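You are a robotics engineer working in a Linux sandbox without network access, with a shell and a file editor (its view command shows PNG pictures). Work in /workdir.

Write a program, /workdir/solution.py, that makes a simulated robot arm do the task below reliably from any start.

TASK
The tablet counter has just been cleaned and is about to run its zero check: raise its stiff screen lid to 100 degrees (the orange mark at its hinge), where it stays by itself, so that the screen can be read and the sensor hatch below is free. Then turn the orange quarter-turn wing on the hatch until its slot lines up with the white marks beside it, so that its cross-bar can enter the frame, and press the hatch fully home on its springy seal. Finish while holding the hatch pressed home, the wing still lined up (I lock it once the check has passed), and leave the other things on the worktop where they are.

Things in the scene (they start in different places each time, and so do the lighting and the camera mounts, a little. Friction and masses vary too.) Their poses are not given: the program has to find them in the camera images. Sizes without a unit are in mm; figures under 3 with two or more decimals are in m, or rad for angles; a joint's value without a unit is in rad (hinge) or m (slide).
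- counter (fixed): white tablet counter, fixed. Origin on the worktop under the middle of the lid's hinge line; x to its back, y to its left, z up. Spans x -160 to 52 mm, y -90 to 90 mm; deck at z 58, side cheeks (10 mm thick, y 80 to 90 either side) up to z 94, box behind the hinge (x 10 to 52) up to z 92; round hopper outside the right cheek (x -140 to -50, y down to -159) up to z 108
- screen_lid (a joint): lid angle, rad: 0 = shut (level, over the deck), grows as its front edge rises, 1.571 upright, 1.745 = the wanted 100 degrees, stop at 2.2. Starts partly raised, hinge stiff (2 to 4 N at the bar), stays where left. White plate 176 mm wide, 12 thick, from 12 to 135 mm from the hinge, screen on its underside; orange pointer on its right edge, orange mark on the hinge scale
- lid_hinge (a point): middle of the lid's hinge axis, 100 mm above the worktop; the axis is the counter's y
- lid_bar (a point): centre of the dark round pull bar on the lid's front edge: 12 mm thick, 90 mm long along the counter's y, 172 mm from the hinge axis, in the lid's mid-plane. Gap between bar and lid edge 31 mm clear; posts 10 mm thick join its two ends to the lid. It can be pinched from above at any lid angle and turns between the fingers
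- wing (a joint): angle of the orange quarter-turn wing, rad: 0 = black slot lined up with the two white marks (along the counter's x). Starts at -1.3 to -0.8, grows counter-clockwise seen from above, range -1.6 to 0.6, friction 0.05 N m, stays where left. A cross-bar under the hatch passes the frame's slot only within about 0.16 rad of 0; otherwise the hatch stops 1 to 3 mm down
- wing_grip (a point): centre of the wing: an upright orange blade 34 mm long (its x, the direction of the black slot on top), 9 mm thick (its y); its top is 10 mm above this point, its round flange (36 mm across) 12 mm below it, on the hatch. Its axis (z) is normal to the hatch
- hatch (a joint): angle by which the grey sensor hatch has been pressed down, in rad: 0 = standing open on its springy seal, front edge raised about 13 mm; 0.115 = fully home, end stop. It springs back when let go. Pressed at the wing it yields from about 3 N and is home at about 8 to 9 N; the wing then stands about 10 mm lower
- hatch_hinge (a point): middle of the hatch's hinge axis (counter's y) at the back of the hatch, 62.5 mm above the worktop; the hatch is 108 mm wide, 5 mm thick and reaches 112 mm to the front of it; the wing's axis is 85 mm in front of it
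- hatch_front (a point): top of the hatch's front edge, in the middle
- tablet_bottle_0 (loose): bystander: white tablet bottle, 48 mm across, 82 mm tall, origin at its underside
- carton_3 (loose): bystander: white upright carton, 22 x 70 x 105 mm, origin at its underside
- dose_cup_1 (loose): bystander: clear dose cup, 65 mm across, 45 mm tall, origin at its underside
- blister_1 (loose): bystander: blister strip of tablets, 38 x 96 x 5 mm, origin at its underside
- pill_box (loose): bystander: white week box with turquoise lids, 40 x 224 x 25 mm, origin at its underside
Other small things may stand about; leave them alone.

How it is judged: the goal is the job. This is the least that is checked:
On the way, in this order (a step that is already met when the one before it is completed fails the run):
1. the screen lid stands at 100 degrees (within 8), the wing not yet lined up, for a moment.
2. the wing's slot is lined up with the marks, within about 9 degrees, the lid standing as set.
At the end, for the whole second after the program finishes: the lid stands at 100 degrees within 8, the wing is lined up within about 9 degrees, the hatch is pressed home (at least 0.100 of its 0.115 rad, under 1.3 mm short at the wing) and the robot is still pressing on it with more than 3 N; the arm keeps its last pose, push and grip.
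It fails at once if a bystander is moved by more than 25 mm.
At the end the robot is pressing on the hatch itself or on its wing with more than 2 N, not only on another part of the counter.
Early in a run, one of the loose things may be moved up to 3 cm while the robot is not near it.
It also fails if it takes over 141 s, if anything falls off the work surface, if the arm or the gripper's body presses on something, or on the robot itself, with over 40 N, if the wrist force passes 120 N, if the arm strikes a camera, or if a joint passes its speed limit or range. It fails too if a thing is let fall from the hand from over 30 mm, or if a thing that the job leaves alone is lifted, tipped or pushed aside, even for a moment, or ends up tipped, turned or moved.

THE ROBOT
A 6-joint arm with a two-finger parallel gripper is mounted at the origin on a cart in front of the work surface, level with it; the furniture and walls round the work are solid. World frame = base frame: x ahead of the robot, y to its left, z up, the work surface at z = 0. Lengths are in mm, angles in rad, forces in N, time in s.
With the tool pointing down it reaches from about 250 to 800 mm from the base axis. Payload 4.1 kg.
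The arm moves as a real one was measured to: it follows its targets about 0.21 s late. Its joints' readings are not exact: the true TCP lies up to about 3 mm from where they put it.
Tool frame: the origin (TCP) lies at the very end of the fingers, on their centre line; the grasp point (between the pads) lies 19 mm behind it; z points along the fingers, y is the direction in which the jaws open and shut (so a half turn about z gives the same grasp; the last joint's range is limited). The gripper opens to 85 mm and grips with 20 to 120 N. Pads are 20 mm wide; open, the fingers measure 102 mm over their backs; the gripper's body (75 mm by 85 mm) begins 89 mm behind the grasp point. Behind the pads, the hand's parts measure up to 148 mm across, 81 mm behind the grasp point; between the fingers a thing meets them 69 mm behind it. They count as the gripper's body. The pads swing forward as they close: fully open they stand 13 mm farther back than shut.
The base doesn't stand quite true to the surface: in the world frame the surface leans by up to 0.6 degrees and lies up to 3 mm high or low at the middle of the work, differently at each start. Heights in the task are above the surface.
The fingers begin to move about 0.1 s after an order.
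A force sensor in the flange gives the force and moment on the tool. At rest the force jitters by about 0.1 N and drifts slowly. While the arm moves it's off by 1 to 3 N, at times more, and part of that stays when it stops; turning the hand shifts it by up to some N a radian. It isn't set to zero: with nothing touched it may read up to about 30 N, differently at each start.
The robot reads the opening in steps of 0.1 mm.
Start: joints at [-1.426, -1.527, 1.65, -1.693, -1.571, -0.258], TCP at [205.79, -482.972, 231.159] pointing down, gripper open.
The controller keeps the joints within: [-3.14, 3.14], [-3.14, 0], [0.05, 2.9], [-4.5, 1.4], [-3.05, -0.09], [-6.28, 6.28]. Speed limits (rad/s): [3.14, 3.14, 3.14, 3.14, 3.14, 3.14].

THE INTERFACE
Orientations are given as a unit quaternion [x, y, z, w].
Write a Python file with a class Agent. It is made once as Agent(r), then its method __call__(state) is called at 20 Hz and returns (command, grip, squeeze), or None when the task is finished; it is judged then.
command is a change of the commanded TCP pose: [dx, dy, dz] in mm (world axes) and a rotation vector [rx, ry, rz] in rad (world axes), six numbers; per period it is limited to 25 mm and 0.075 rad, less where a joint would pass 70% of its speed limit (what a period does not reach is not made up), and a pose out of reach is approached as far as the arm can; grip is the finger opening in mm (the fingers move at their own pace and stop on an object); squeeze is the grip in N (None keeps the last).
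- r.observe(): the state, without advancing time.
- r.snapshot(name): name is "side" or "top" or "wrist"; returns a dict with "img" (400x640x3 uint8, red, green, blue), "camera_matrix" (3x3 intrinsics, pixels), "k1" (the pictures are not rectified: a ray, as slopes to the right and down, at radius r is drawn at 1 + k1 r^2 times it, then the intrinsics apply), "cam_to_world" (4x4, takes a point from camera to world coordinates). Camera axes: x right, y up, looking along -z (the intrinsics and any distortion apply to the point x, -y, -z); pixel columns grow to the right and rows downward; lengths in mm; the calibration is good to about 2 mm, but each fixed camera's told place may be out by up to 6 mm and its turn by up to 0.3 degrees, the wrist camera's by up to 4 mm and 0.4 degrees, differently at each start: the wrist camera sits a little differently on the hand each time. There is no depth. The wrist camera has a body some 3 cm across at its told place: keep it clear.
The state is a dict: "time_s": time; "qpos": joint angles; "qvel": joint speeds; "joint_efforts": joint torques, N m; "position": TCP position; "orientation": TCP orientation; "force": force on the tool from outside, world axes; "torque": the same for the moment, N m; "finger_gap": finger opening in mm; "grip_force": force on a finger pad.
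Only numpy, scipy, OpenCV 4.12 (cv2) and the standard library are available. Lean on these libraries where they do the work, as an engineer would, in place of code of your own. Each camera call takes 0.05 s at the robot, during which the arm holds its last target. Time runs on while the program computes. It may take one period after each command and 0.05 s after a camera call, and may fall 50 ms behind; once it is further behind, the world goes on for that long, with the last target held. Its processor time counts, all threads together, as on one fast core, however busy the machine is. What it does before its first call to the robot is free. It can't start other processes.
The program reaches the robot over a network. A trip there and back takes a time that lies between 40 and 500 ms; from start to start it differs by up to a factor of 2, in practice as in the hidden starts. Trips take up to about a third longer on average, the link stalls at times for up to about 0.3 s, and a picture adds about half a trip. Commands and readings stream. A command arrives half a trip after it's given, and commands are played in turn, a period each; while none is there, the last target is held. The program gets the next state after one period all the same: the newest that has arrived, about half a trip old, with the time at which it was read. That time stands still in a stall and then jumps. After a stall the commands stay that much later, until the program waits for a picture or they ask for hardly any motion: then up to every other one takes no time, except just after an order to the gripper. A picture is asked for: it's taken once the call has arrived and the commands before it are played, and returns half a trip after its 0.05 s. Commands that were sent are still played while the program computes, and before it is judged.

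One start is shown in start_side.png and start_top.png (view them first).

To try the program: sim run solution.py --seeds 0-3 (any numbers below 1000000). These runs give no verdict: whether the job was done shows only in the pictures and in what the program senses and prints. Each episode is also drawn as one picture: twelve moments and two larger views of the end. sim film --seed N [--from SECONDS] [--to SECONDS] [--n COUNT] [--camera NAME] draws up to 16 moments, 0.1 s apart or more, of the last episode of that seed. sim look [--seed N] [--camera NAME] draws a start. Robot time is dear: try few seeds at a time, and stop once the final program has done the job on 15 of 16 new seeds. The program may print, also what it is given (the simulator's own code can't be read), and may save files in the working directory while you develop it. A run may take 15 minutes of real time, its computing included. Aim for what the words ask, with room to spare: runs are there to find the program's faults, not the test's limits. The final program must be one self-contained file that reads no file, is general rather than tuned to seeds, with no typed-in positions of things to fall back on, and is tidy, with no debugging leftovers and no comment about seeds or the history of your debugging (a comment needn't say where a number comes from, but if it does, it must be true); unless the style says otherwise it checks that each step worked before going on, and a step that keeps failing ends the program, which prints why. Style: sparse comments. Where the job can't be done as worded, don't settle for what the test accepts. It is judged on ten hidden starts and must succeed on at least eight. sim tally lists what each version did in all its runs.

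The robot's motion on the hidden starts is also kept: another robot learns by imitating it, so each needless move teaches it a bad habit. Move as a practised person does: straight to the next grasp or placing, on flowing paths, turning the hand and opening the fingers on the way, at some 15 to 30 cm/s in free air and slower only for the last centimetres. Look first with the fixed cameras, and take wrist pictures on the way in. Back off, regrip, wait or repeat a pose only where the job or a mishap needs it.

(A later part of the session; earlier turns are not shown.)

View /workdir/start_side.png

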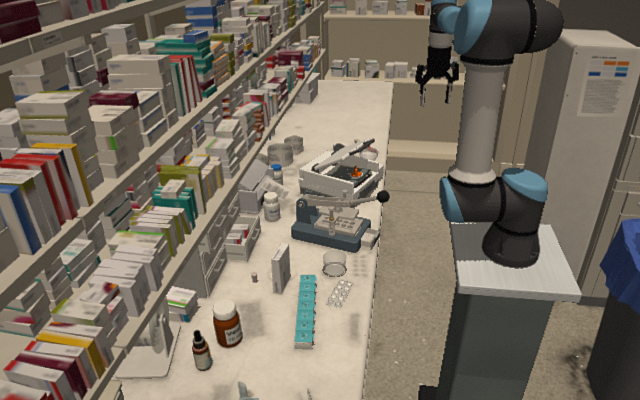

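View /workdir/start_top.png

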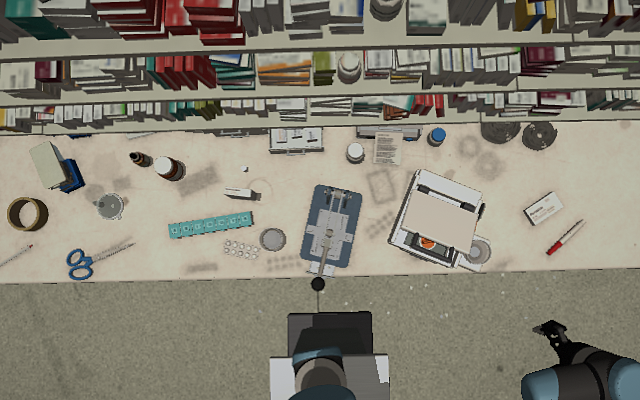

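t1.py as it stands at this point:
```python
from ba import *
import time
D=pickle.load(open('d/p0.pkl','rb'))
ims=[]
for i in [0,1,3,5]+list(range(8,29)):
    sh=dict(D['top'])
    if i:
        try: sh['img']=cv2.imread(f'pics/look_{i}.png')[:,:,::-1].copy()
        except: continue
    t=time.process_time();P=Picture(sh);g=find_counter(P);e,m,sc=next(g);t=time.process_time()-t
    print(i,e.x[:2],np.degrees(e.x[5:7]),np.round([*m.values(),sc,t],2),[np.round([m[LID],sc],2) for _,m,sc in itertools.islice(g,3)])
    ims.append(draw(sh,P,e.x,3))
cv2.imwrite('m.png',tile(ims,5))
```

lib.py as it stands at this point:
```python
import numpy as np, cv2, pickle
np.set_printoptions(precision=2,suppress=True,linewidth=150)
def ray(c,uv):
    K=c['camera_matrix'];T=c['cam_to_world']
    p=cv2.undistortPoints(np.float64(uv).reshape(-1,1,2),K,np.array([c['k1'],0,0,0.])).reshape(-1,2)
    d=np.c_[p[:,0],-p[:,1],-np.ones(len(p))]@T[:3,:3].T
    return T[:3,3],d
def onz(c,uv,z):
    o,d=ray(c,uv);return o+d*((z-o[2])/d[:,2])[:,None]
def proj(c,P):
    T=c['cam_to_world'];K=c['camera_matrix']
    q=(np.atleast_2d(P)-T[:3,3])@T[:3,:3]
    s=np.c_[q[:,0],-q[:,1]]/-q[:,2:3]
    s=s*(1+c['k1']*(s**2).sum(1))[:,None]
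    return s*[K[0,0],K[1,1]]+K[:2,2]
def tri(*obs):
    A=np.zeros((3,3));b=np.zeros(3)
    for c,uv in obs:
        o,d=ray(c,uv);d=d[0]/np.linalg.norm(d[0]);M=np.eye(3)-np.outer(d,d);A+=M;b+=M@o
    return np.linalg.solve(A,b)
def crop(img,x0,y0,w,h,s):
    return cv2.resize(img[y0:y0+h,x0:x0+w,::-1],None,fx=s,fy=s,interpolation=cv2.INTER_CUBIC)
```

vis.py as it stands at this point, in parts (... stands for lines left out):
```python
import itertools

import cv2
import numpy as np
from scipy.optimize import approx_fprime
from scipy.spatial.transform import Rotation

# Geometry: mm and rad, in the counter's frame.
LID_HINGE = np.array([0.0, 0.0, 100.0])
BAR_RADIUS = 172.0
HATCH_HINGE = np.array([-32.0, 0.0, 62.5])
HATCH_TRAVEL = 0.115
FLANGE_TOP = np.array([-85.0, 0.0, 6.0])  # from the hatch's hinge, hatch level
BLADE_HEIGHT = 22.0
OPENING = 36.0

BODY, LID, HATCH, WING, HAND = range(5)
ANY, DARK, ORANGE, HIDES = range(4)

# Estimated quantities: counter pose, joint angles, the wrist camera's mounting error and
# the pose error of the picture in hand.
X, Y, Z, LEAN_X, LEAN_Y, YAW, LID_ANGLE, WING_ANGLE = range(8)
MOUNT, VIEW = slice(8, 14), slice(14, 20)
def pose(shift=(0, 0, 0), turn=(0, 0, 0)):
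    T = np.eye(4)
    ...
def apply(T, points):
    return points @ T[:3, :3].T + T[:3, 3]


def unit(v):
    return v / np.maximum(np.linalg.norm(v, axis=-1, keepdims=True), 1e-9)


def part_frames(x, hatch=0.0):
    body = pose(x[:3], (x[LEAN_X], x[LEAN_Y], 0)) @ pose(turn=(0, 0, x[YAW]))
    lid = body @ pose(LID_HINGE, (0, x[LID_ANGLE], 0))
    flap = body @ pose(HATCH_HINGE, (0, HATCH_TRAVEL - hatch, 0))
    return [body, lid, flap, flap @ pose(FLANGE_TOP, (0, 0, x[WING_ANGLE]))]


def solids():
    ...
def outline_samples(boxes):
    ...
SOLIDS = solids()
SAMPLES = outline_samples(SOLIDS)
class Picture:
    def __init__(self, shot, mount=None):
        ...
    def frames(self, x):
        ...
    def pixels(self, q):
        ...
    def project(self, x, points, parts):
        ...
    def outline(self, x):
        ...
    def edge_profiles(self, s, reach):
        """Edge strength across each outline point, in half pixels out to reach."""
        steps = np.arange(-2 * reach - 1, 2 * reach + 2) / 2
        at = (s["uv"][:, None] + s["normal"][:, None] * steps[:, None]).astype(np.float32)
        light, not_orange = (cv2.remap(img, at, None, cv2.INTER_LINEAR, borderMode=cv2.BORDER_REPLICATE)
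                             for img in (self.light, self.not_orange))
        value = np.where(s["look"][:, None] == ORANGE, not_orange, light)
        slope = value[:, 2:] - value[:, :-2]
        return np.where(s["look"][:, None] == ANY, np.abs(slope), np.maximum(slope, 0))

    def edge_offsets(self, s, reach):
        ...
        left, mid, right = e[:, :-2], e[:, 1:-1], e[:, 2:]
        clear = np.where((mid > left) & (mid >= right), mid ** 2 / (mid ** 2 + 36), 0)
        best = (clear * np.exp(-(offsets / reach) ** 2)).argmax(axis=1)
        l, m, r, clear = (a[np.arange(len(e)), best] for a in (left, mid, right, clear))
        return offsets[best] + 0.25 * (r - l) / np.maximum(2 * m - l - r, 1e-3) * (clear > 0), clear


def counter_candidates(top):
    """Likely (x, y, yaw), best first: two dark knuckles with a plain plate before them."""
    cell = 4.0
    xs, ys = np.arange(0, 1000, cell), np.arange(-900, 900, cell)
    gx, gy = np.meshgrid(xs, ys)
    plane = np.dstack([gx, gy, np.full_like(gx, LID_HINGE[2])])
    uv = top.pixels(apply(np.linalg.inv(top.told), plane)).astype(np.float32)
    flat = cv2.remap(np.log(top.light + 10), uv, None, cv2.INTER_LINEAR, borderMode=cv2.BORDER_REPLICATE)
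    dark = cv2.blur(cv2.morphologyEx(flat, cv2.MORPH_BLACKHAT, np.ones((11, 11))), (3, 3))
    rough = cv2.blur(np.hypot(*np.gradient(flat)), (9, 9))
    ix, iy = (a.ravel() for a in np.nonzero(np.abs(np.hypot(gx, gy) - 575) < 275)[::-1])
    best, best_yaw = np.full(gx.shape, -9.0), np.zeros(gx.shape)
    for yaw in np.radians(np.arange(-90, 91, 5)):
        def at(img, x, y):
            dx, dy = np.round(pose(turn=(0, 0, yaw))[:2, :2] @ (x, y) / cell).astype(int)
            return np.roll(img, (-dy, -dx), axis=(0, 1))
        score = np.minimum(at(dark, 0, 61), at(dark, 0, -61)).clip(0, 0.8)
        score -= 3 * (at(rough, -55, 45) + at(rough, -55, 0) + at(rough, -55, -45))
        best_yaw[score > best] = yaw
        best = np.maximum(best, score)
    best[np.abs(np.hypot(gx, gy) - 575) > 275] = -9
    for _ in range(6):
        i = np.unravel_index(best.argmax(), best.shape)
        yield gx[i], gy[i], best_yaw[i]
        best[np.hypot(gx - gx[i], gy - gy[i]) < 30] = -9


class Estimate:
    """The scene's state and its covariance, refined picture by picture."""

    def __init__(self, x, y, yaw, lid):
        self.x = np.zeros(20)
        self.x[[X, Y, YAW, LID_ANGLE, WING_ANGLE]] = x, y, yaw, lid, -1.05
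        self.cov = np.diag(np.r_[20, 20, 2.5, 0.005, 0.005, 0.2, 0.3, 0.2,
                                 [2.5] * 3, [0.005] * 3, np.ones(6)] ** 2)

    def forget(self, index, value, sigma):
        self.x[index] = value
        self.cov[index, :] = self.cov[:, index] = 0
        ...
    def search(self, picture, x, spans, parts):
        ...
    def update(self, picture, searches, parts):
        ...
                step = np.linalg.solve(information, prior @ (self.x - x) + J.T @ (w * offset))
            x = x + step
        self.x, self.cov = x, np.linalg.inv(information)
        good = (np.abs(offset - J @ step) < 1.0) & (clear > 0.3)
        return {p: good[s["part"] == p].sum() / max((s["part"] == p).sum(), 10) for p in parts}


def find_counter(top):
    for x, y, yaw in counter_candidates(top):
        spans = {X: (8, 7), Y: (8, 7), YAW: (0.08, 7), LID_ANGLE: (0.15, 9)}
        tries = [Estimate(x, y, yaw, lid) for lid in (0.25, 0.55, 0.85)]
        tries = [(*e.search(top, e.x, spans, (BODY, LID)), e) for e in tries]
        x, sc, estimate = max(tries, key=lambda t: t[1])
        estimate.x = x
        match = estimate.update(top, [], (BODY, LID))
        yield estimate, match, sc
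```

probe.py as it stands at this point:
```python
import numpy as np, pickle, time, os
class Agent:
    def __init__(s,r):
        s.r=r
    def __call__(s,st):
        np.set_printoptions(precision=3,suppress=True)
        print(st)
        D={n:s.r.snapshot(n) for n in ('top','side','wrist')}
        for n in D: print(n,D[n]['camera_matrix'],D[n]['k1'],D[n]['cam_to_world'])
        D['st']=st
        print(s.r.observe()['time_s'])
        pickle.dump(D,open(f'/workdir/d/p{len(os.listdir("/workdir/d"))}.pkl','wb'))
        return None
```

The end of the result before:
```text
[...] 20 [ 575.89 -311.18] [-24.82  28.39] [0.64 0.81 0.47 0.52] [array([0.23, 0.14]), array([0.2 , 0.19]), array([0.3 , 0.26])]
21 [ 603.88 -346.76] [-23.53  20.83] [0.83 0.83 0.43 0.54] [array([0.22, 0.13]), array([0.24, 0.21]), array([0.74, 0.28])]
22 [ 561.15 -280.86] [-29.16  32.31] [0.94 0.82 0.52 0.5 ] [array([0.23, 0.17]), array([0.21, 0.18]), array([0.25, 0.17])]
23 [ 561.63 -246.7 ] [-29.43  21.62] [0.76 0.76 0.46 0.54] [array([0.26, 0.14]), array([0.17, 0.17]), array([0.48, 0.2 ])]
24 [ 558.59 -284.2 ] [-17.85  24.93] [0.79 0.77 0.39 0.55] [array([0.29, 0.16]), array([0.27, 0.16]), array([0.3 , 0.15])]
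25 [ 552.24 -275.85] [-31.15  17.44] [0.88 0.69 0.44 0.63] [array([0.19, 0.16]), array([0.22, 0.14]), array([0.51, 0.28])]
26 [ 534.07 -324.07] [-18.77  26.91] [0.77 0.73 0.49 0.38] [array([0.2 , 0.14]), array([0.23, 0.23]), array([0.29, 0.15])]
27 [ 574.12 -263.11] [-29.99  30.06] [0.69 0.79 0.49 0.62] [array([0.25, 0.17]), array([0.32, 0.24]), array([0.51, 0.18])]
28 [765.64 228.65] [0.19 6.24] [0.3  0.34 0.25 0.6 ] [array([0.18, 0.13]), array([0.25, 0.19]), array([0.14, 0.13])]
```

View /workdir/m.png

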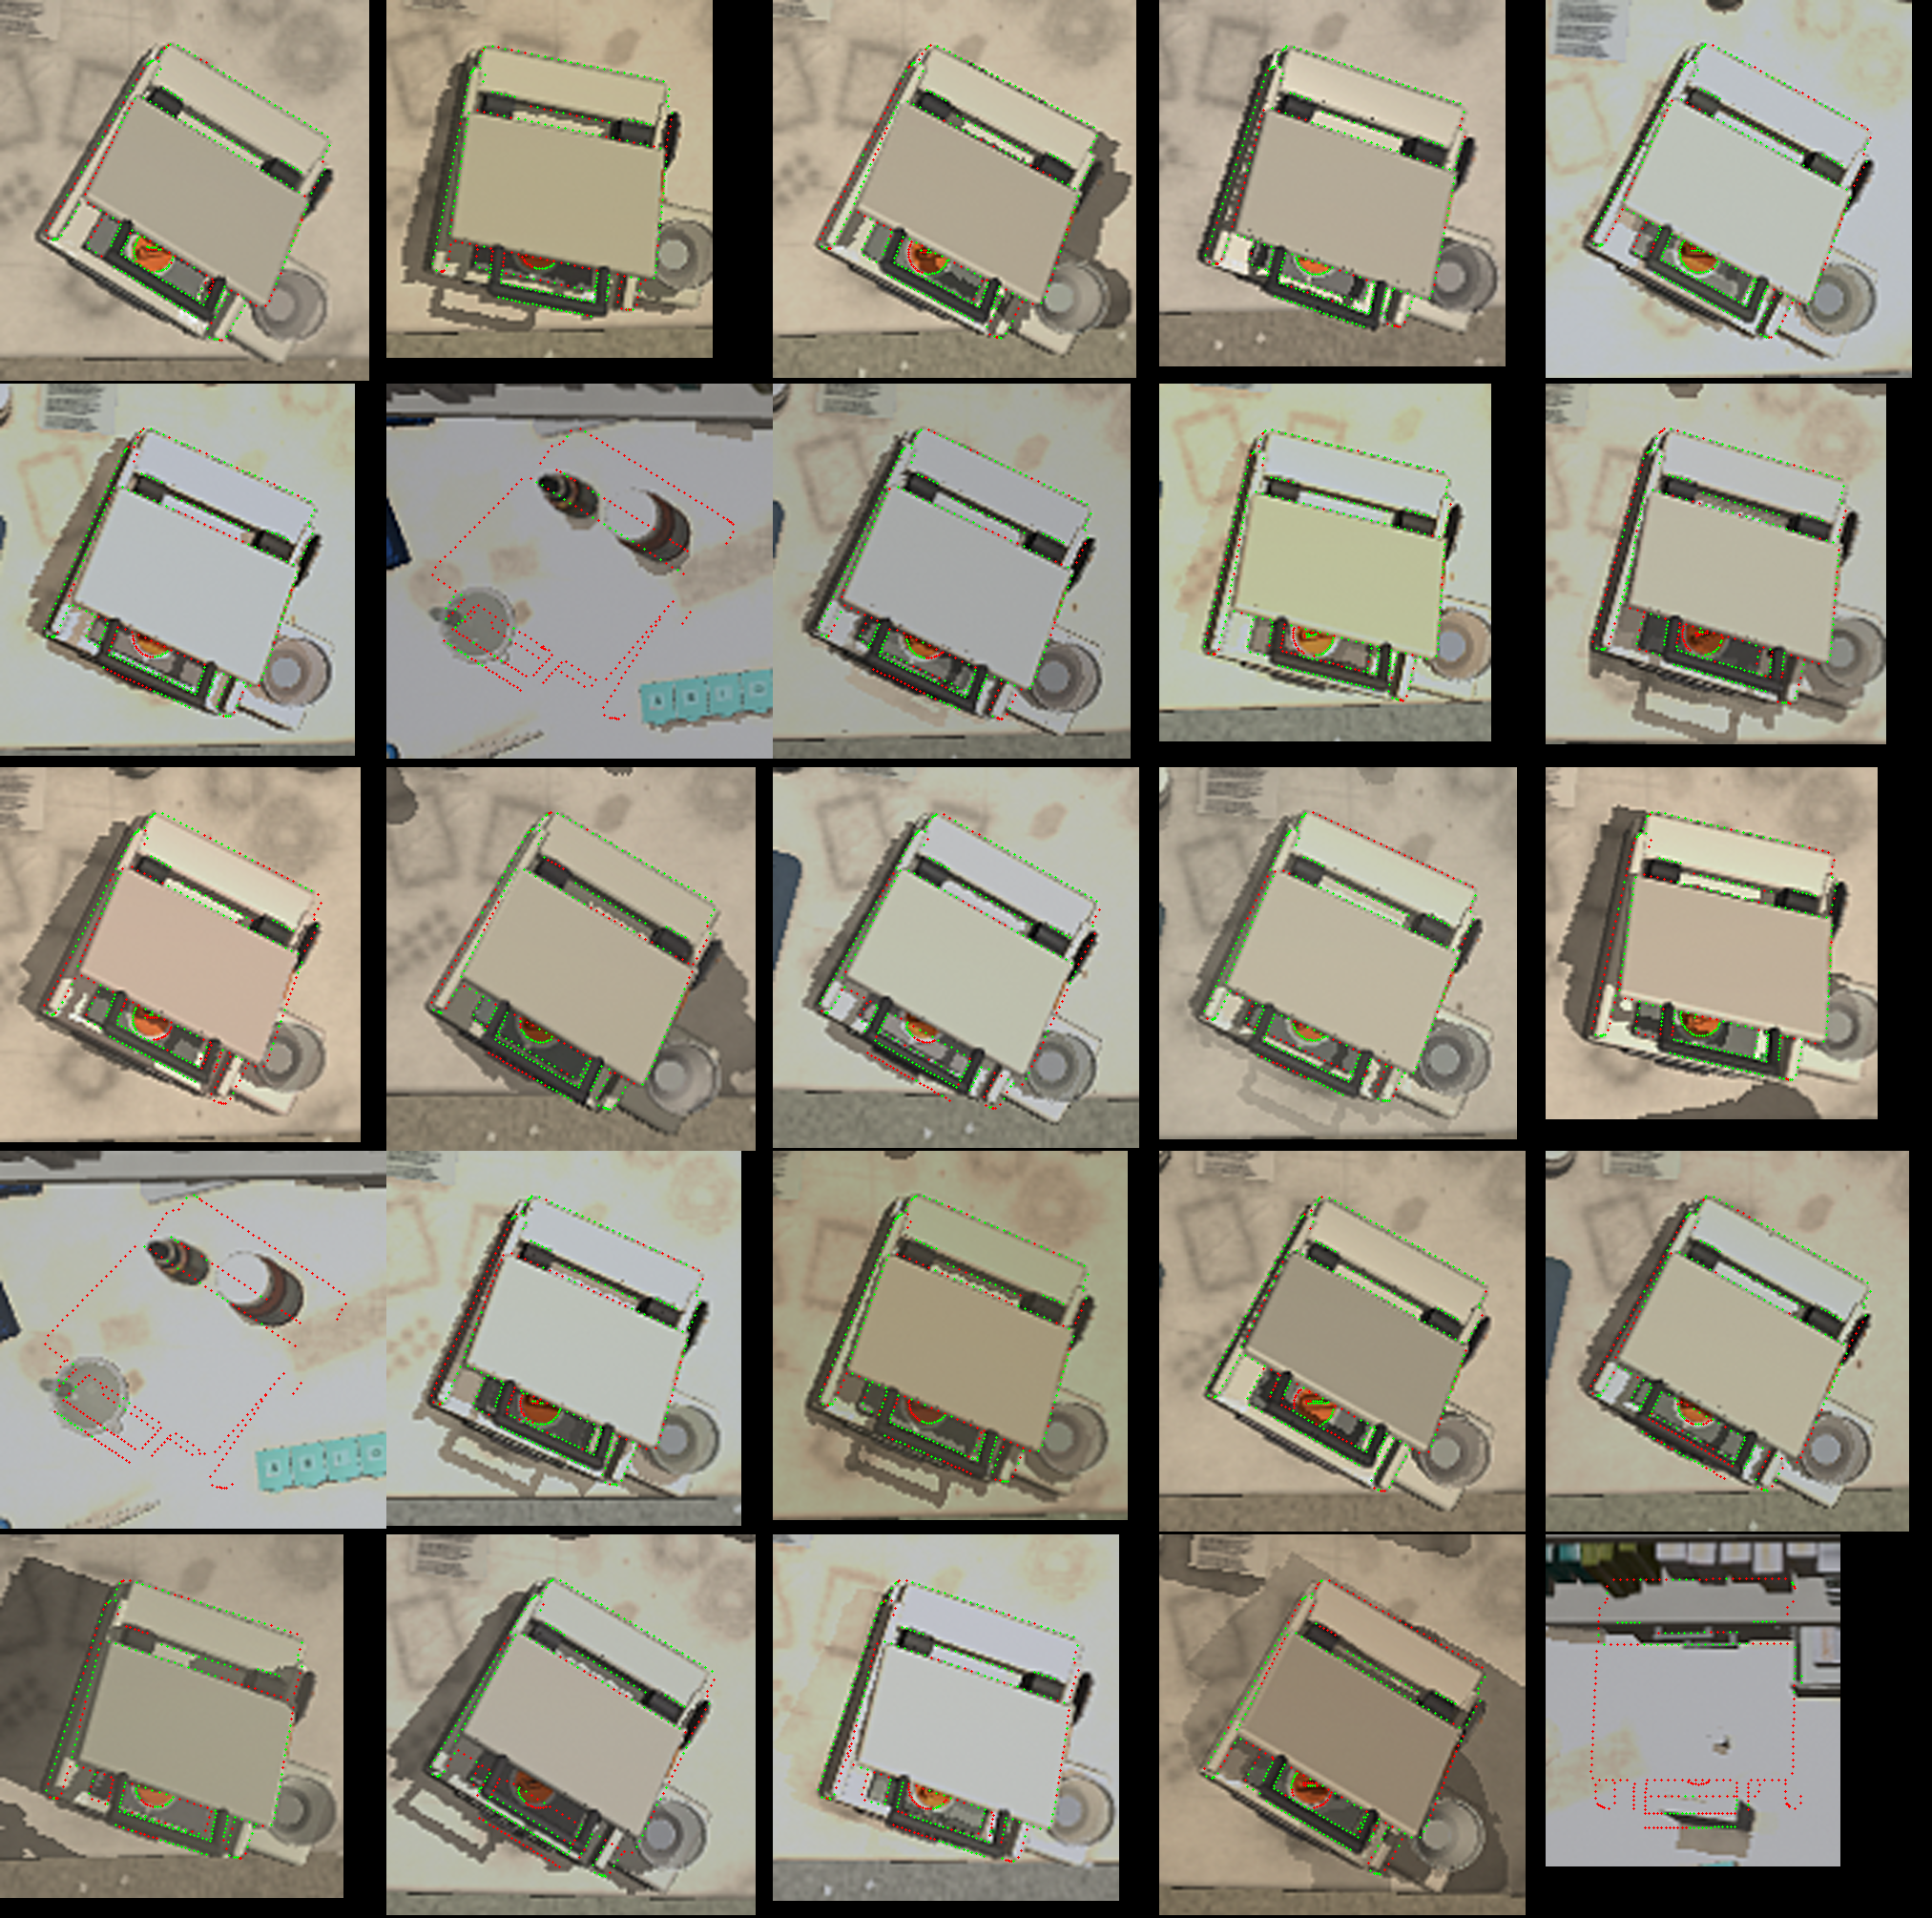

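```bash
cd /workdir; python3 - <<'E'
s=open('vis.py').read()
a=s.index("def counter_candidates");b=s.index("class Estimate")
s=s[:a]+'''def counter_candidates(top):
    """Likely (x, y, yaw), best first: two dark knuckles, a plain plate, some orange, a dark bar."""
    cell, margin = 4.0, 45
    gx, gy = np.meshgrid(np.arange(50, 1000, cell), np.arange(-900, 900, cell))
    plane = np.dstack([gx, gy, np.full_like(gx, LID_HINGE[2])])
    uv = top.pixels(apply(np.linalg.inv(top.told), plane)).astype(np.float32)
    flat = np.log(sample(top.light, uv) + 10)
    dark = cv2.blur(cv2.morphologyEx(flat, cv2.MORPH_BLACKHAT, np.ones((11, 11))), (3, 3)).clip(0, 0.7)
    near_dark = cv2.dilate(dark, np.ones((7, 7)))
    rough = cv2.blur(np.hypot(*np.gradient(flat)), (9, 9))
    orange = cv2.dilate((-sample(top.not_orange, uv) / 100 - 0.3).clip(0, 0.3), np.ones((9, 9)))
    gx, gy = (g[margin:-margin, margin:-margin] for g in (gx, gy))

    def score(yaw):
        turn = pose(turn=(0, 0, yaw))[:2, :2]

        def at(img, x, y):
            dx, dy = margin + np.rint(turn @ (x, y) / cell).astype(int)
            return img[dy:dy + gx.shape[0], dx:dx + gx.shape[1]]

        return (np.minimum(at(dark, 0, 61), at(dark, 0, -61)) + at(orange, -120, 0)
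                + 0.5 * np.minimum(at(near_dark, -155, 25), at(near_dark, -155, -25))
                - 2 * (at(rough, -55, 45) + at(rough, -55, 0) + at(rough, -55, -45)))

    yaws = np.radians(np.arange(-90, 91, 5))
    scores = np.array([score(yaw) for yaw in yaws])
    best = scores.max(axis=0)
    for _ in range(8):
        i, j = np.unravel_index(best.argmax(), best.shape)
        yield gx[i, j], gy[i, j], yaws[scores[:, i, j].argmax()]
        best[np.hypot(gx - gx[i, j], gy - gy[i, j]) < 30] = -np.inf


'''+s[b:]
s=s.replace("def part_frames",'''def sample(img, uv):
    return cv2.remap(img, uv, None, cv2.INTER_LINEAR, borderMode=cv2.BORDER_REPLICATE)


def part_frames''')
s=s.replace('''        light, not_orange = (cv2.remap(img, at, None, cv2.INTER_LINEAR, borderMode=cv2.BORDER_REPLICATE)
                             for img in (self.light, self.not_orange))
        value = np.where(s["look"][:, None] == ORANGE, not_orange, light)
''','''        value = np.where(s["look"][:, None] == ORANGE, sample(self.not_orange, at), sample(self.light, at))
''')
s=s.replace("# Geometry:","cv2.setNumThreads(1)\n\n# Geometry:")
open('vis.py','w').write(s)
E
python3 t1.py; python3 -m cProfile -s tottime t1.py | grep -A22 tottime
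```

```text
0 [ 561.41 -343.43] [-31.65  28.69] [0.97 0.87 0.54 0.41] [array([0.45, 0.27]), array([0.52, 0.29]), array([0.54, 0.31])]
1 [ 586.16 -244.64] [-11.47  20.19] [0.76 0.86 0.5  0.61] [array([0.81, 0.42]), array([0.34, 0.25]), array([0.42, 0.26])]
3 [ 567.54 -318.14] [-27.55  27.84] [0.82 0.94 0.57 0.48] [array([0.19, 0.23]), array([0.32, 0.26]), array([0.41, 0.29])]
5 [ 551.58 -331.89] [-18.83  21.37] [0.9  0.92 0.56 0.5 ] [array([0.42, 0.26]), array([0.17, 0.23]), array([0.59, 0.36])]
8 [ 575.99 -292.4 ] [-28.65  27.11] [0.84 0.94 0.54 0.43] [array([0.41, 0.24]), array([0.58, 0.3 ]), array([0.35, 0.24])]
9 [ 584.27 -258.66] [-24.38  22.66] [0.9  0.84 0.51 0.43] [array([0.34, 0.23]), array([0.22, 0.19]), array([0.49, 0.25])]
10 [ 569.14 -306.14] [-24.71  31.9 ] [0.9  0.82 0.49 0.42] [array([0.15, 0.18]), array([0.28, 0.22]), array([0.35, 0.2 ])]
11 [ 586.85 -238.21] [-25.31  21.53] [0.84 0.79 0.48 0.48] [array([0.38, 0.25]), array([0.59, 0.32]), array([0.47, 0.24])]
12 [ 553.91 -235.72] [-13.74  32.77] [0.91 0.89 0.53 0.45] [array([0.34, 0.24]), array([0.16, 0.19]), array([0.37, 0.25])]
13 [ 586.14 -332.93] [-16.29  29.83] [0.88 0.86 0.53 0.47] [array([0.16, 0.22]), array([0.75, 0.3 ]), array([0.4 , 0.24])]
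14 [ 602.84 -307.85] [-27.55  28.05] [0.63 0.73 0.5  0.58] [array([0.67, 0.34]), array([0.34, 0.26]), array([0.23, 0.22])]
15 [ 519.16 -302.29] [-29.87  21.74] [0.79 0.76 0.47 0.48] [array([0.39, 0.27]), array([0.48, 0.27]), array([0.14, 0.24])]
16 [ 540.22 -242.66] [-29.68  19.28] [0.79 0.76 0.49 0.46] [array([0.41, 0.25]), array([0.16, 0.22]), array([0.46, 0.29])]
17 [ 607.11 -270.38] [-25.08  17.02] [0.75 0.93 0.55 0.42] [array([0.39, 0.24]), array([0.54, 0.26]), array([0.24, 0.21])]
18 [ 578.48 -320.42] [-13.13  27.26] [0.71 0.94 0.54 0.47] [array([0.2 , 0.23]), array([0.36, 0.27]), array([0.57, 0.34])]
19 [ 580.44 -274.25] [-30.19  25.41] [0.87 0.93 0.51 0.42] [array([0.18, 0.18]), array([0.43, 0.26]), array([0.58, 0.29])]
20 [ 575.57 -312.7 ] [-25.27  28.23] [0.64 0.82 0.45 0.5 ] [array([0.19, 0.21]), array([0.37, 0.24]), array([0.42, 0.26])]
21 [ 603.62 -346.83] [-23.54  20.85] [0.84 0.83 0.44 0.45] [array([0.34, 0.23]), array([0.6 , 0.25]), array([0.22, 0.21])]
22 [ 560.99 -280.73] [-29.16  32.34] [0.94 0.81 0.54 0.49] [array([0.18, 0.23]), array([0.44, 0.27]), array([0.52, 0.32])]
23 [ 561.08 -246.93] [-29.92  24.09] [0.79 0.71 0.46 0.51] [array([0.61, 0.31]), array([0.13, 0.2 ]), array([0.32, 0.23])]
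24 [ 558.62 -284.77] [-17.92  24.84] [0.82 0.79 0.39 0.52] [array([0.32, 0.23]), array([0.73, 0.35]), array([0.23, 0.18])]
25 [ 552.2  -275.84] [-31.14  17.43] [0.88 0.69 0.45 0.52] [array([0.42, 0.27]), array([0.37, 0.25]), array([0.14, 0.2 ])]
26 [ 534.56 -325.  ] [-19.4   32.35] [0.77 0.65 0.46 0.42] [array([0.33, 0.24]), array([0.32, 0.22]), array([0.3 , 0.24])]
27 [ 574.14 -262.92] [-29.92  30.08] [0.65 0.8  0.49 0.54] [array([0.19, 0.22]), array([0.37, 0.26]), array([0.54, 0.32])]
28 [ 563.14 -325.88] [-21.12  18.73] [0.79 0.74 0.43 0.51] [array([0.32, 0.23]), array([0.16, 0.19]), array([0.31, 0.22])]
   ncalls  tottime  percall  cumtime  percall filename:lineno(function)
      300    3.271    0.011    7.456    0.025 vis.py:235(search)
    93100    2.382    0.000    2.382    0.000 {method 'reduce' of 'numpy.ufunc' objects}
      725    0.763    0.001    6.575    0.009 vis.py:135(outline)
   105325    0.707    0.000    0.707    0.000 {Rodrigues}
     1500    0.549    0.000    0.549    0.000 {remap}
    17425    0.513    0.000    0.785    0.000 vis.py:126(pixels)
   105325    0.418    0.000    1.540    0.000 vis.py:28(pose)
    46798    0.374    0.000    0.374    0.000 {method 'astype' of 'numpy.ndarray' objects}
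   147490    0.367    0.000    0.369    0.000 {built-in method numpy.array}
   105326    0.254    0.000    0.345    0.000 _twodim_base_impl.py:176(eye)
    16675    0.241    0.000    3.135    0.000 vis.py:131(project)
    17400    0.217    0.000    1.381    0.000 vis.py:47(part_frames)
      725    0.190    0.000    0.703    0.001 vis.py:169(edge_profiles)
    18350    0.180    0.000    0.370    0.000 _linalg.py:557(inv)
       24    0.177    0.007    0.177    0.007 {imread}
      925    0.172    0.000    0.250    0.000 vis.py:201(score)
        1    0.170    0.170    0.170    0.170 {imwrite}
    17400    0.163    0.000    0.163    0.000 {built-in method numpy._core._multiarray_umath.c_einsum}
    17400    0.146    0.000    2.251    0.000 vis.py:117(frames)
      124    0.104    0.001   12.390    0.100 vis.py:275(find_counter)
     4000    0.089    0.000    0.175    0.000 _arraysetops_impl.py:908(_in1d)
      124    0.074    0.001    0.663    0.005 vis.py:188(counter_candidates)
```

```bash
cd /workdir; python3 - <<'E'
s=open('vis.py').read()
a=s.index("def find_counter")
s=s[:a]+'''def find_counter(top, side):
    """The first candidate whose outline matches both fixed cameras, or None."""
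    for x, y, yaw in counter_candidates(top):
        scene = Estimate(x, y, yaw, 0.5)
        spans = {X: (8, 7), Y: (8, 7), YAW: (0.08, 7), LID_ANGLE: (0.12, 7)}
        starts = [Estimate(x, y, yaw, lid).x for lid in (0.28, 0.56, 0.84)]
        scene.x = max((scene.search(top, x0, spans, (BODY, LID)) for x0 in starts), key=lambda t: t[1])[0]
        match = scene.update(top, [], (BODY, LID))
        if min(match.values()) < 0.5:
            continue
        scene.cov[LID_ANGLE, LID_ANGLE] += 0.05 ** 2
        spans = {VIEW.start: (10, 9), VIEW.start + 1: (10, 9), LID_ANGLE: (0.12, 13)}
        m2 = scene.update(side, [(spans, (BODY, LID))], (BODY, LID))
        print(match, m2)
        if m2[LID] > 0.4:
            return scene
    return None
'''
open('vis.py','w').write(s)
E
cat > mot.py <<'E'


class Failure(Exception):
    pass


def tcp_pose(state):
    return pose(state["position"], Rotation.from_quat(state["orientation"]).as_rotvec())


def turn_between(A, B):
    return Rotation.from_matrix(B[:3, :3] @ A[:3, :3].T).as_rotvec()


def bar_grasp(x, lid):
    bar = LID_HINGE + BAR_RADIUS * np.array([-np.cos(lid), 0, np.sin(lid)])
    return part_frames(x)[BODY] @ pose(bar - (0, 0, 17), (0, 0, -np.pi / 2)) @ pose(turn=(np.pi, 0, 0))


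def wing_grasp(x, wing, hatch=0.0):
    x = x.copy()
    x[WING_ANGLE] = wing
    return part_frames(x, hatch)[WING] @ pose((0, 0, 5), (np.pi, 0, 0))


class Agent:
    def __init__(self, r):
        self.robot = r
        self.grip, self.squeeze = OPENING, 20.0
        self.steps = self.job()

    def __call__(self, state):
        self.state = state
        try:
            return next(self.steps, None)
        except Failure as why:
            print(f"Stopped: {why}")
            return None

    def command(self, T):
        step = np.r_[T[:3, 3] - self.target[:3, 3], turn_between(self.target, T)]
        self.target = T
        return step, self.grip, self.squeeze

    def follow(self, path, seconds):
        count = int(np.ceil(seconds / PERIOD))
        for i in range(1, count + 1):
            yield self.command(path((1 - np.cos(np.pi * i / count)) / 2))

    def glide(self, goal, via=(), speed=190.0):
        start = self.target
        curve = BPoly(np.array([start[:3, 3], *via, goal[:3, 3]])[:, None], [0, 1])
        length = np.linalg.norm(np.diff(curve(np.linspace(0, 1, 20)), axis=0), axis=1).sum()
        turn = turn_between(start, goal)

        def path(u):
            T = pose(turn=turn * u) @ start
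            T[:3, 3] = curve(u)
            return T
        yield from self.follow(path, max(length / speed, np.linalg.norm(turn) / 0.8, 0.4))

    def hold(self, seconds):
        for _ in range(int(seconds / PERIOD)):
            yield self.command(self.target)

    def pinch(self):
        self.grip = 0.0
        for _ in range(50):
            yield self.command(self.target)
            if self.state["grip_force"] > 10:
                break

    def release(self):
        self.grip = OPENING
        for _ in range(50):
            yield self.command(self.target)
            if self.state["finger_gap"] > 20:
                break

    def look(self, searches, parts):
        picture = Picture(self.robot.snapshot("wrist"), self.mount)
        hand = ({MOUNT.start: (7, 15), MOUNT.start + 1: (7, 15)}, (HAND,))
        m = self.scene.update(picture, [hand] + searches, parts)
        x = self.scene.x
        print(self.robot.observe()["time_s"], m, x[:3].round(1), np.degrees(x[3:8]).round(2), x[8:11].round(1))

    def job(self):
        self.target = tcp_pose(self.state)
        top, side = (Picture(self.robot.snapshot(name)) for name in ("top", "side"))
        self.mount = np.linalg.inv(self.target) @ self.robot.snapshot("wrist")["cam_to_world"]
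        print(self.robot.observe()["time_s"])
        self.scene = scene = find_counter(top, side)
        print(self.robot.observe()["time_s"], scene.x[:3].round(1), np.degrees(scene.x[3:8]).round(2))
        yield from self.glide(bar_grasp(scene.x, scene.x[LID_ANGLE]) @ pose((0, 20, -95)))
        self.look([({X: (12, 17), Y: (12, 17), LID_ANGLE: (0.06, 9)}, (BODY, LID))], (BODY, LID, HAND))
        x = scene.x
        a = x[LID_ANGLE]
        grasp = bar_grasp(x, a)
        yield from self.glide(grasp, [apply(grasp, np.array([0, 0, -60]))], 110)
        yield from self.pinch()
        yield from self.follow(lambda u: bar_grasp(x, a + u * (LID_GOAL - a)), 2.2)
        yield from self.release()
        scene.forget(LID_ANGLE, LID_GOAL, 0.05)
        view = wing_grasp(x, -1.05) @ pose((-10, 0, -80))
        up = np.array([0, 0, 90])
        over = np.r_[view[:2, 3], self.target[2, 3]]
        yield from self.glide(view, [self.target[:3, 3] + up, over + up], 170)
        self.look([({X: (6, 9), Y: (6, 9)}, (BODY, HATCH, WING)), ({WING_ANGLE: (0.35, 29)}, (WING,)),
                   ({LID_ANGLE: (0.1, 21)}, (LID,))], (BODY, LID, HATCH, WING, HAND))
E
cat > log.py <<'E'


import pickle as _p, os as _o
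class _R:
    def __init__(s,r): s.r=r;s.shots=[]
    def observe(s): return s.r.observe()
    def snapshot(s,n):
        c=s.r.snapshot(n);s.shots.append(dict(c,name=n,st=s.r.observe()));return c
_A=Agent
class Agent(_A):
    def __init__(s,r): s._r=_R(r);s._log=[];super().__init__(s._r)
    def __call__(s,st):
        o=super().__call__(st)
        s._log.append((st,s.target.copy(),s.grip))
        if o is None:
            s._extra=getattr(s,'_extra',0)+1
            if s._extra<30: return np.zeros(6),s.grip,s.squeeze
            for n in ('wrist','side'): s._r.snapshot(n)
            k=len([f for f in _o.listdir('/workdir/d') if f.startswith('run')])
            _p.dump(dict(shots=s._r.shots,log=s._log,x=s.scene.x if getattr(s,'scene',None) else None),open(f'/workdir/d/run{k}.pkl','wb'));print('saved',k)
        return o
E
sed -i 's/^from scipy.optimize/from scipy.interpolate import BPoly\nfrom scipy.optimize/; s/^OPENING = 36.0/OPENING = 36.0\nPERIOD = 0.05\nLID_GOAL = np.radians(100)/' vis.py
cat vis.py mot.py log.py > dev.py; sim run dev.py --seeds 0-0
cat > pl.py <<'E'
import sys;from lib import *
D=pickle.load(open(f'd/run{sys.argv[1]}.pkl','rb'));L=D['log'];f0=L[0][0]['force']
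t0,t1,k=(float(a) for a in sys.argv[2:5])
for st,T,g in L[::int(k)]:
    if t0<=st['time_s']<=t1: print('%.2f'%st['time_s'],T[:3,3].round(1),st['position'].round(1),(st['force']-f0).round(1),g,round(st['finger_gap'],1),round(st['grip_force'],1))
E
python3 pl.py 0 0 99 2
```

```text
seed 0: ran (15.38 s, 0.3 s of it while the program computed)
  peaks (forces smoothed over 0.04 s; joint_speed as a share of its limit): {'wrist_N': 66.45, 'joint_speed': 0.46}
  printed:
    1.6917
    {0: np.float64(0.926829268292683), 1: np.float64(0.8757062146892656)} {0: np.float64(0.7261904761904762), 1: np.float64(0.7756410256410257)}
    1.85 [ 559.5 -341.2   -1.7] [ -0.07   0.14 -31.56  29.43 -60.16]
    4.3 {0: np.float64(0.38823529411764707), 1: np.float64(0.7435897435897436), 4: np.float64(0.984375)} [ 5.613e+02 -3.440e+02  3.000e-01] [-5.000e-02  1.600e-01 -3.124e+01  2.921e+01 -6.016e+01] [-1.8  3.  -1.1]
    11.1583 {0: np.float64(0.7681159420289855), 1: np.float64(0.7246376811594203), 2: np.float64(0.9104477611940298), 3: np.float64(0.9571428571428572), 4: np.float64(1.0)} [ 5.612e+02 -3.438e+02  4.000e-01] [ 4.000e-02  8.000e-02 -3.121e+01  9.906e+01 -4.797e+01] [-2.   2.7 -1. ]
    saved 0
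seed 0 drawn, picture: /workdir/pics/film_3_0.png
1 run
0.00 [ 206.3 -482.4  231.2] [ 205.8 -483.   231.1] [0. 0. 0.] 36.0 85.4 0.0
1.98 [ 210.  -478.3  231.7] [ 205.8 -483.   231.2] [ 0.  -0.2 -0. ] 36.0 85.4 0.0
2.05 [ 217.4 -470.1  232.8] [ 205.8 -483.   231.1] [-0.1 -0.3 -0.3] 36.0 85.4 0.0
2.14 [ 228.2 -458.2  234.3] [ 205.8 -483.   231.2] [0.3 0.2 0.2] 36.0 85.4 0.0
2.29 [ 242.  -443.1  236.3] [ 205.8 -483.   231.2] [-0.3  0.3 -0.3] 36.0 85.4 0.0
2.39 [ 258.2 -425.2  238.6] [ 205.9 -482.9  231.2] [ 0.2 -0.1 -0.6] 36.0 84.0 0.0
2.45 [ 276.3 -405.2  241.2] [ 206.  -482.8  231.2] [-0.2  0.2 -0.4] 36.0 75.7 0.0
2.58 [ 295.7 -383.9  244. ] [ 207.6 -480.9  231.4] [-0.4 -0.6 -0.1] 36.0 57.0 0.0
2.68 [ 315.6 -362.   246.8] [ 212.3 -475.8  232. ] [-0.6 -0.7 -0.7] 36.0 40.8 0.0
2.77 [ 335.3 -340.2  249.6] [ 218.5 -469.1  232.9] [ 0.4  0.5 -0.9] 36.0 36.0 0.0
2.88 [ 354.2 -319.5  252.3] [ 230.8 -455.8  234.7] [ 0.3 -1.4 -0. ] 36.0 36.0 0.0
2.94 [ 371.4 -300.5  254.8] [ 238.5 -447.6  235.8] [ 1.3 -0.1 -0.2] 36.0 36.0 0.0
3.08 [ 386.5 -283.9  256.9] [ 260.6 -423.7  238.9] [1.7 0.  0.3] 36.0 36.0 0.0
3.15 [ 398.8 -270.3  258.7] [ 272.4 -410.9  240.6] [ 1.9 -0.9 -0.8] 36.0 36.0 0.0
3.27 [ 407.9 -260.3  260. ] [ 294.3 -387.1  243.8] [ 2.5 -1.2  0.6] 36.0 36.0 0.0
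3.38 [ 413.6 -254.1  260.8] [ 315.4 -364.   246.8] [ 2.3 -2.1 -0.6] 36.0 36.0 0.0
3.48 [ 415.5 -252.   261.1] [ 334.7 -342.8  249.5] [ 3.5 -1.6 -0.5] 36.0 36.0 0.0
4.34 [ 416.5 -252.8  259. ] [ 415.1 -252.4  261. ] [ 4.8 -4.  -0.5] 36.0 36.0 0.0
4.43 [ 419.5 -255.1  252.9] [ 415.3 -252.2  261.1] [ 4.6 -3.7 -0.4] 36.0 36.0 0.0
4.52 [ 423.4 -258.1  242.7] [ 415.4 -252.1  261.1] [ 4.6 -4.  -0.6] 36.0 36.0 0.0
4.64 [ 427.3 -261.1  228.9] [ 415.5 -252.1  261.1] [ 4.9 -4.2 -0.3] 36.0 36.0 0.0
4.75 [ 430.4 -263.5  212.6] [ 415.5 -252.   261.1] [ 4.8 -4.3 -0. ] 36.0 36.0 0.0
4.83 [ 432.4 -265.1  195.9] [ 415.5 -252.   261. ] [ 4.4 -3.9 -0.4] 36.0 36.0 0.0
4.93 [ 433.2 -265.7  181.2] [ 416.4 -252.7  259.5] [ 4.8 -3.2  0.1] 36.0 36.0 0.0
5.03 [ 433.4 -265.9  171.2] [ 418.1 -254.   255.9] [ 4.5 -3.6  0.2] 36.0 36.0 0.0
5.14 [ 433.4 -266.   167.6] [ 421.6 -256.7  247.3] [ 3.8 -4.1 -0.7] 36.0 36.0 0.0
5.20 [ 433.4 -266.   167.6] [ 423.6 -258.3  241.1] [ 4.6 -4.3 -0.1] 0.0 36.0 0.0
5.35 [ 433.4 -266.   167.6] [ 428.6 -262.2  220.5] [ 5.1 -3.4  1.2] 0.0 36.0 0.0
5.45 [ 433.4 -266.   167.6] [ 431.  -264.1  205. ] [ 4.7 -3.9  0.4] 0.0 36.0 0.0
5.53 [ 433.4 -266.   167.6] [ 432.2 -265.1  192.6] [ 5.2 -4.1 -0.2] 0.0 36.0 0.0
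5.65 [ 433.4 -266.   167.6] [ 433.  -265.6  179. ] [ 4.4 -3.7 -0.1] 0.0 36.0 0.0
5.74 [ 433.4 -266.   167.6] [ 433.2 -265.8  172.8] [ 5.4 -3.9  0. ] 0.0 32.4 0.0
5.83 [ 433.4 -266.   167.6] [ 433.3 -265.9  169.9] [ 4.9 -3.7 -0.5] 0.0 18.9 0.0
5.94 [ 433.9 -266.2  168.5] [ 432.2 -265.2  168.2] [-12.8   7.5  12.6] 0.0 10.4 23.3
6.03 [ 435.3 -267.1  171.3] [ 432.1 -265.2  167.9] [-14.4   8.6  13.9] 0.0 10.4 23.4
6.11 [ 437.7 -268.5  175.8] [ 432.  -265.1  167.7] [-15.2   8.9  14.6] 0.0 10.4 23.5
6.25 [ 441.1 -270.6  181.8] [ 432.  -265.1  167.6] [-15.7   9.4  14.6] 0.0 10.4 23.5
6.33 [ 445.7 -273.4  189.2] [ 432.  -265.1  167.6] [-15.5   9.3  14.5] 0.0 10.4 23.5
6.44 [ 451.6 -276.9  197.4] [ 432.  -265.1  167.6] [-15.9   9.5  14. ] 0.0 10.4 23.5
6.55 [ 458.8 -281.2  206.2] [ 432.  -265.1  167.7] [-16.1   8.6   8.9] 0.0 10.4 23.0
6.64 [ 467.2 -286.3  215.1] [ 432.7 -265.4  169. ] [-16.7   9.1   9.5] 0.0 10.4 23.0
6.69 [ 476.8 -292.1  223.8] [ 433.3 -265.8  170.3] [-17.2   9.9   9.7] 0.0 10.4 23.1
6.83 [ 487.5 -298.6  231.8] [ 436.2 -267.6  176. ] [-20.9  11.6  12.7] 0.0 10.4 23.4
6.95 [ 498.9 -305.5  238.9] [ 440.2 -270.1  183.1] [-25.   14.2  18.1] 0.0 10.4 23.8
7.05 [ 510.8 -312.7  244.7] [ 444.9 -273.   190.6] [-28.   16.   23.8] 0.0 10.4 24.4
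7.13 [ 522.9 -320.   249.2] [ 449.8 -275.9  197.7] [-31.6  18.9  30. ] 0.0 10.4 24.9
7.22 [ 534.7 -327.2  252.4] [ 455.5 -279.5  205.2] [-33.8  21.   36.1] 0.0 10.4 25.6
7.33 [ 546.  -334.   254.4] [ 464.6 -285.   215.5] [-34.3  22.1  45.6] 0.0 10.4 26.3
7.40 [ 556.3 -340.3  255.2] [ 471.8 -289.4  222.6] [-31.6  19.7  47.1] 0.0 10.4 26.0
7.53 [ 565.5 -345.8  255.3] [ 486.4 -298.3  233.6] [-17.9  11.5  37. ] 0.0 10.4 25.0
7.64 [ 573.3 -350.6  254.8] [ 499. -306.  241.] [-10.8   6.   29. ] 0.0 10.4 24.4
7.74 [ 579.4 -354.3  254.1] [ 511.  -313.2  246.4] [-6.1  3.  22. ] 0.0 10.4 23.9
7.84 [ 583.9 -357.   253.4] [ 522.9 -320.4  250.3] [-2.3  0.3 15.5] 0.0 10.4 23.5
7.94 [ 586.6 -358.7  252.9] [ 534.5 -327.4  253. ] [-1.  -1.   9.8] 0.0 10.4 23.2
8.04 [ 587.6 -359.2  252.7] [ 545.4 -334.   254.4] [ 0.2 -1.8  4.4] 0.0 10.4 23.0
8.15 [ 587.6 -359.2  252.7] [ 556.2 -340.5  255.1] [ 0.2 -2.6  3.3] 36.0 10.4 23.0
8.25 [ 587.6 -359.2  252.7] [ 565.1 -345.9  255.1] [ 1.1 -3.2  4.2] 36.0 10.4 23.0
8.33 [ 587.6 -359.2  252.7] [ 571.5 -349.8  254.9] [ 1.4 -3.9  4.6] 36.0 10.4 22.9
8.43 [ 587.6 -359.2  252.7] [ 577.3 -353.2  254.5] [ 1.5 -3.1  5.2] 36.0 10.4 22.9
8.54 [ 587.6 -359.2  252.7] [ 582.5 -356.4  253.8] [ 1.9 -2.9  3.1] 36.0 10.4 22.7
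8.65 [ 587.6 -359.2  252.7] [ 585.3 -358.1  253.2] [ 2.  -3.8  3.4] 36.0 10.9 16.2
8.73 [ 587.6 -359.2  253.3] [ 586.6 -358.7  252.9] [ 5.2 -3.6  0. ] 36.0 22.5 0.0
8.81 [ 587.4 -359.1  258. ] [ 587.1 -359.   252.7] [ 4.7 -3.7  0. ] 36.0 33.7 0.0
8.94 [ 586.5 -358.5  266.8] [ 587.4 -359.2  252.7] [ 4.9 -3.7 -0.2] 36.0 36.0 0.0
9.03 [ 583.9 -356.7  278.4] [ 587.5 -359.2  252.7] [ 4.7 -3.6 -0. ] 36.0 36.0 0.0
9.13 [ 578.4 -352.9  290.8] [ 587.5 -359.3  252.7] [ 4.5 -3.5 -0.1] 36.0 36.0 0.0
9.24 [ 569.4 -346.7  301.9] [ 587.6 -359.2  252.7] [ 4.4 -3.6 -0.2] 36.0 36.0 0.0
9.35 [ 557.  -338.1  309.6] [ 587.5 -359.2  253.8] [ 5.1 -3.7 -0.7] 36.0 36.0 0.0
9.45 [ 541.8 -327.6  311.8] [ 587.3 -359.1  257.4] [ 4.8 -3.7 -0.7] 36.0 36.0 0.0
9.53 [ 525.3 -316.2  307.2] [ 586.8 -358.7  262.3] [ 5.1 -3.6 -1.1] 36.0 36.0 0.0
9.63 [ 509.3 -305.1  295.4] [ 584.8 -357.3  272.3] [ 5.8 -3.9 -0.5] 36.0 36.0 0.0
9.73 [ 495.4 -295.4  277. ] [ 581.1 -354.8  282.8] [ 5.1 -3.6 -0.7] 36.0 36.0 0.0
9.85 [ 484.6 -288.   253.6] [ 573.3 -349.5  294.7] [ 5.2 -3.4  0.5] 36.0 36.0 0.0
9.94 [ 477.5 -283.   227.9] [ 564.2 -343.2  302.6] [ 4.8 -2.7 -0.5] 36.0 36.0 0.0
10.05 [ 473.5 -280.3  203. ] [ 550.2 -333.6  307.9] [ 4.5 -2.   0.1] 36.0 36.0 0.0
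10.14 [ 471.9 -279.2  182.3] [ 536.7 -324.2  307.5] [ 4.4 -1.9 -0.1] 36.0 36.0 0.0
10.23 [ 471.4 -278.9  168.6] [ 522.6 -314.5  301.5] [ 2.9 -1.4  0.9] 36.0 36.0 0.0
10.34 [ 471.4 -278.9  163.8] [ 507.  -303.7  287.3] [ 3.2 -2.2  0.1] 36.0 36.0 0.0
11.21 [ 471.4 -278.9  163.8] [ 471.5 -278.9  164.5] [ 2.3 -0.9 -0.4] 36.0 36.0 0.0
11.32 [ 471.4 -278.9  163.8] [ 471.4 -278.9  164. ] [ 2.  -1.  -0.2] 36.0 36.0 0.0
11.43 [ 471.4 -278.9  163.8] [ 471.5 -278.9  163.9] [ 2.4 -1.2 -0.1] 36.0 36.0 0.0
11.51 [ 471.4 -278.9  163.8] [ 471.4 -278.9  163.8] [ 2.3 -1.1 -0.3] 36.0 36.0 0.0
11.60 [ 471.4 -278.9  163.8] [ 471.5 -278.9  163.8] [ 2.1 -1.1 -0.2] 36.0 36.0 0.0
11.72 [ 471.4 -278.9  163.8] [ 471.4 -278.9  163.8] [ 2.1 -1.  -0. ] 36.0 36.0 0.0
11.82 [ 471.4 -278.9  163.8] [ 471.4 -278.9  163.8] [ 2.5 -1.2 -0.5] 36.0 36.0 0.0
11.88 [ 471.4 -278.9  163.8] [ 471.4 -278.9  163.8] [ 2.1 -1.1 -0.1] 36.0 36.0 0.0
12.02 [ 471.4 -278.9  163.8] [ 471.4 -278.9  163.8] [ 2.4 -0.9 -0.3] 36.0 36.0 0.0
12.12 [ 471.4 -278.9  163.8] [ 471.4 -278.9  163.8] [ 2.4 -1.2 -0. ] 36.0 36.0 0.0
12.18 [ 471.4 -278.9  163.8] [ 471.4 -278.9  163.8] [ 2.3 -1.3 -0.1] 36.0 36.0 0.0
12.32 [ 471.4 -278.9  163.8] [ 471.4 -278.9  163.8] [ 2.4 -1.1 -0.4] 36.0 36.0 0.0
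12.42 [ 471.4 -278.9  163.8] [ 471.4 -278.8  163.8] [ 2.2 -1.1 -0.5] 36.0 36.0 0.0
12.48 [ 471.4 -278.9  163.8] [ 471.4 -278.9  163.8] [ 2.4 -1.   0. ] 36.0 36.0 0.0
12.60 [ 471.4 -278.9  163.8] [ 471.4 -278.9  163.8] [ 2.7 -1.2 -0.1] 36.0 36.0 0.0
```

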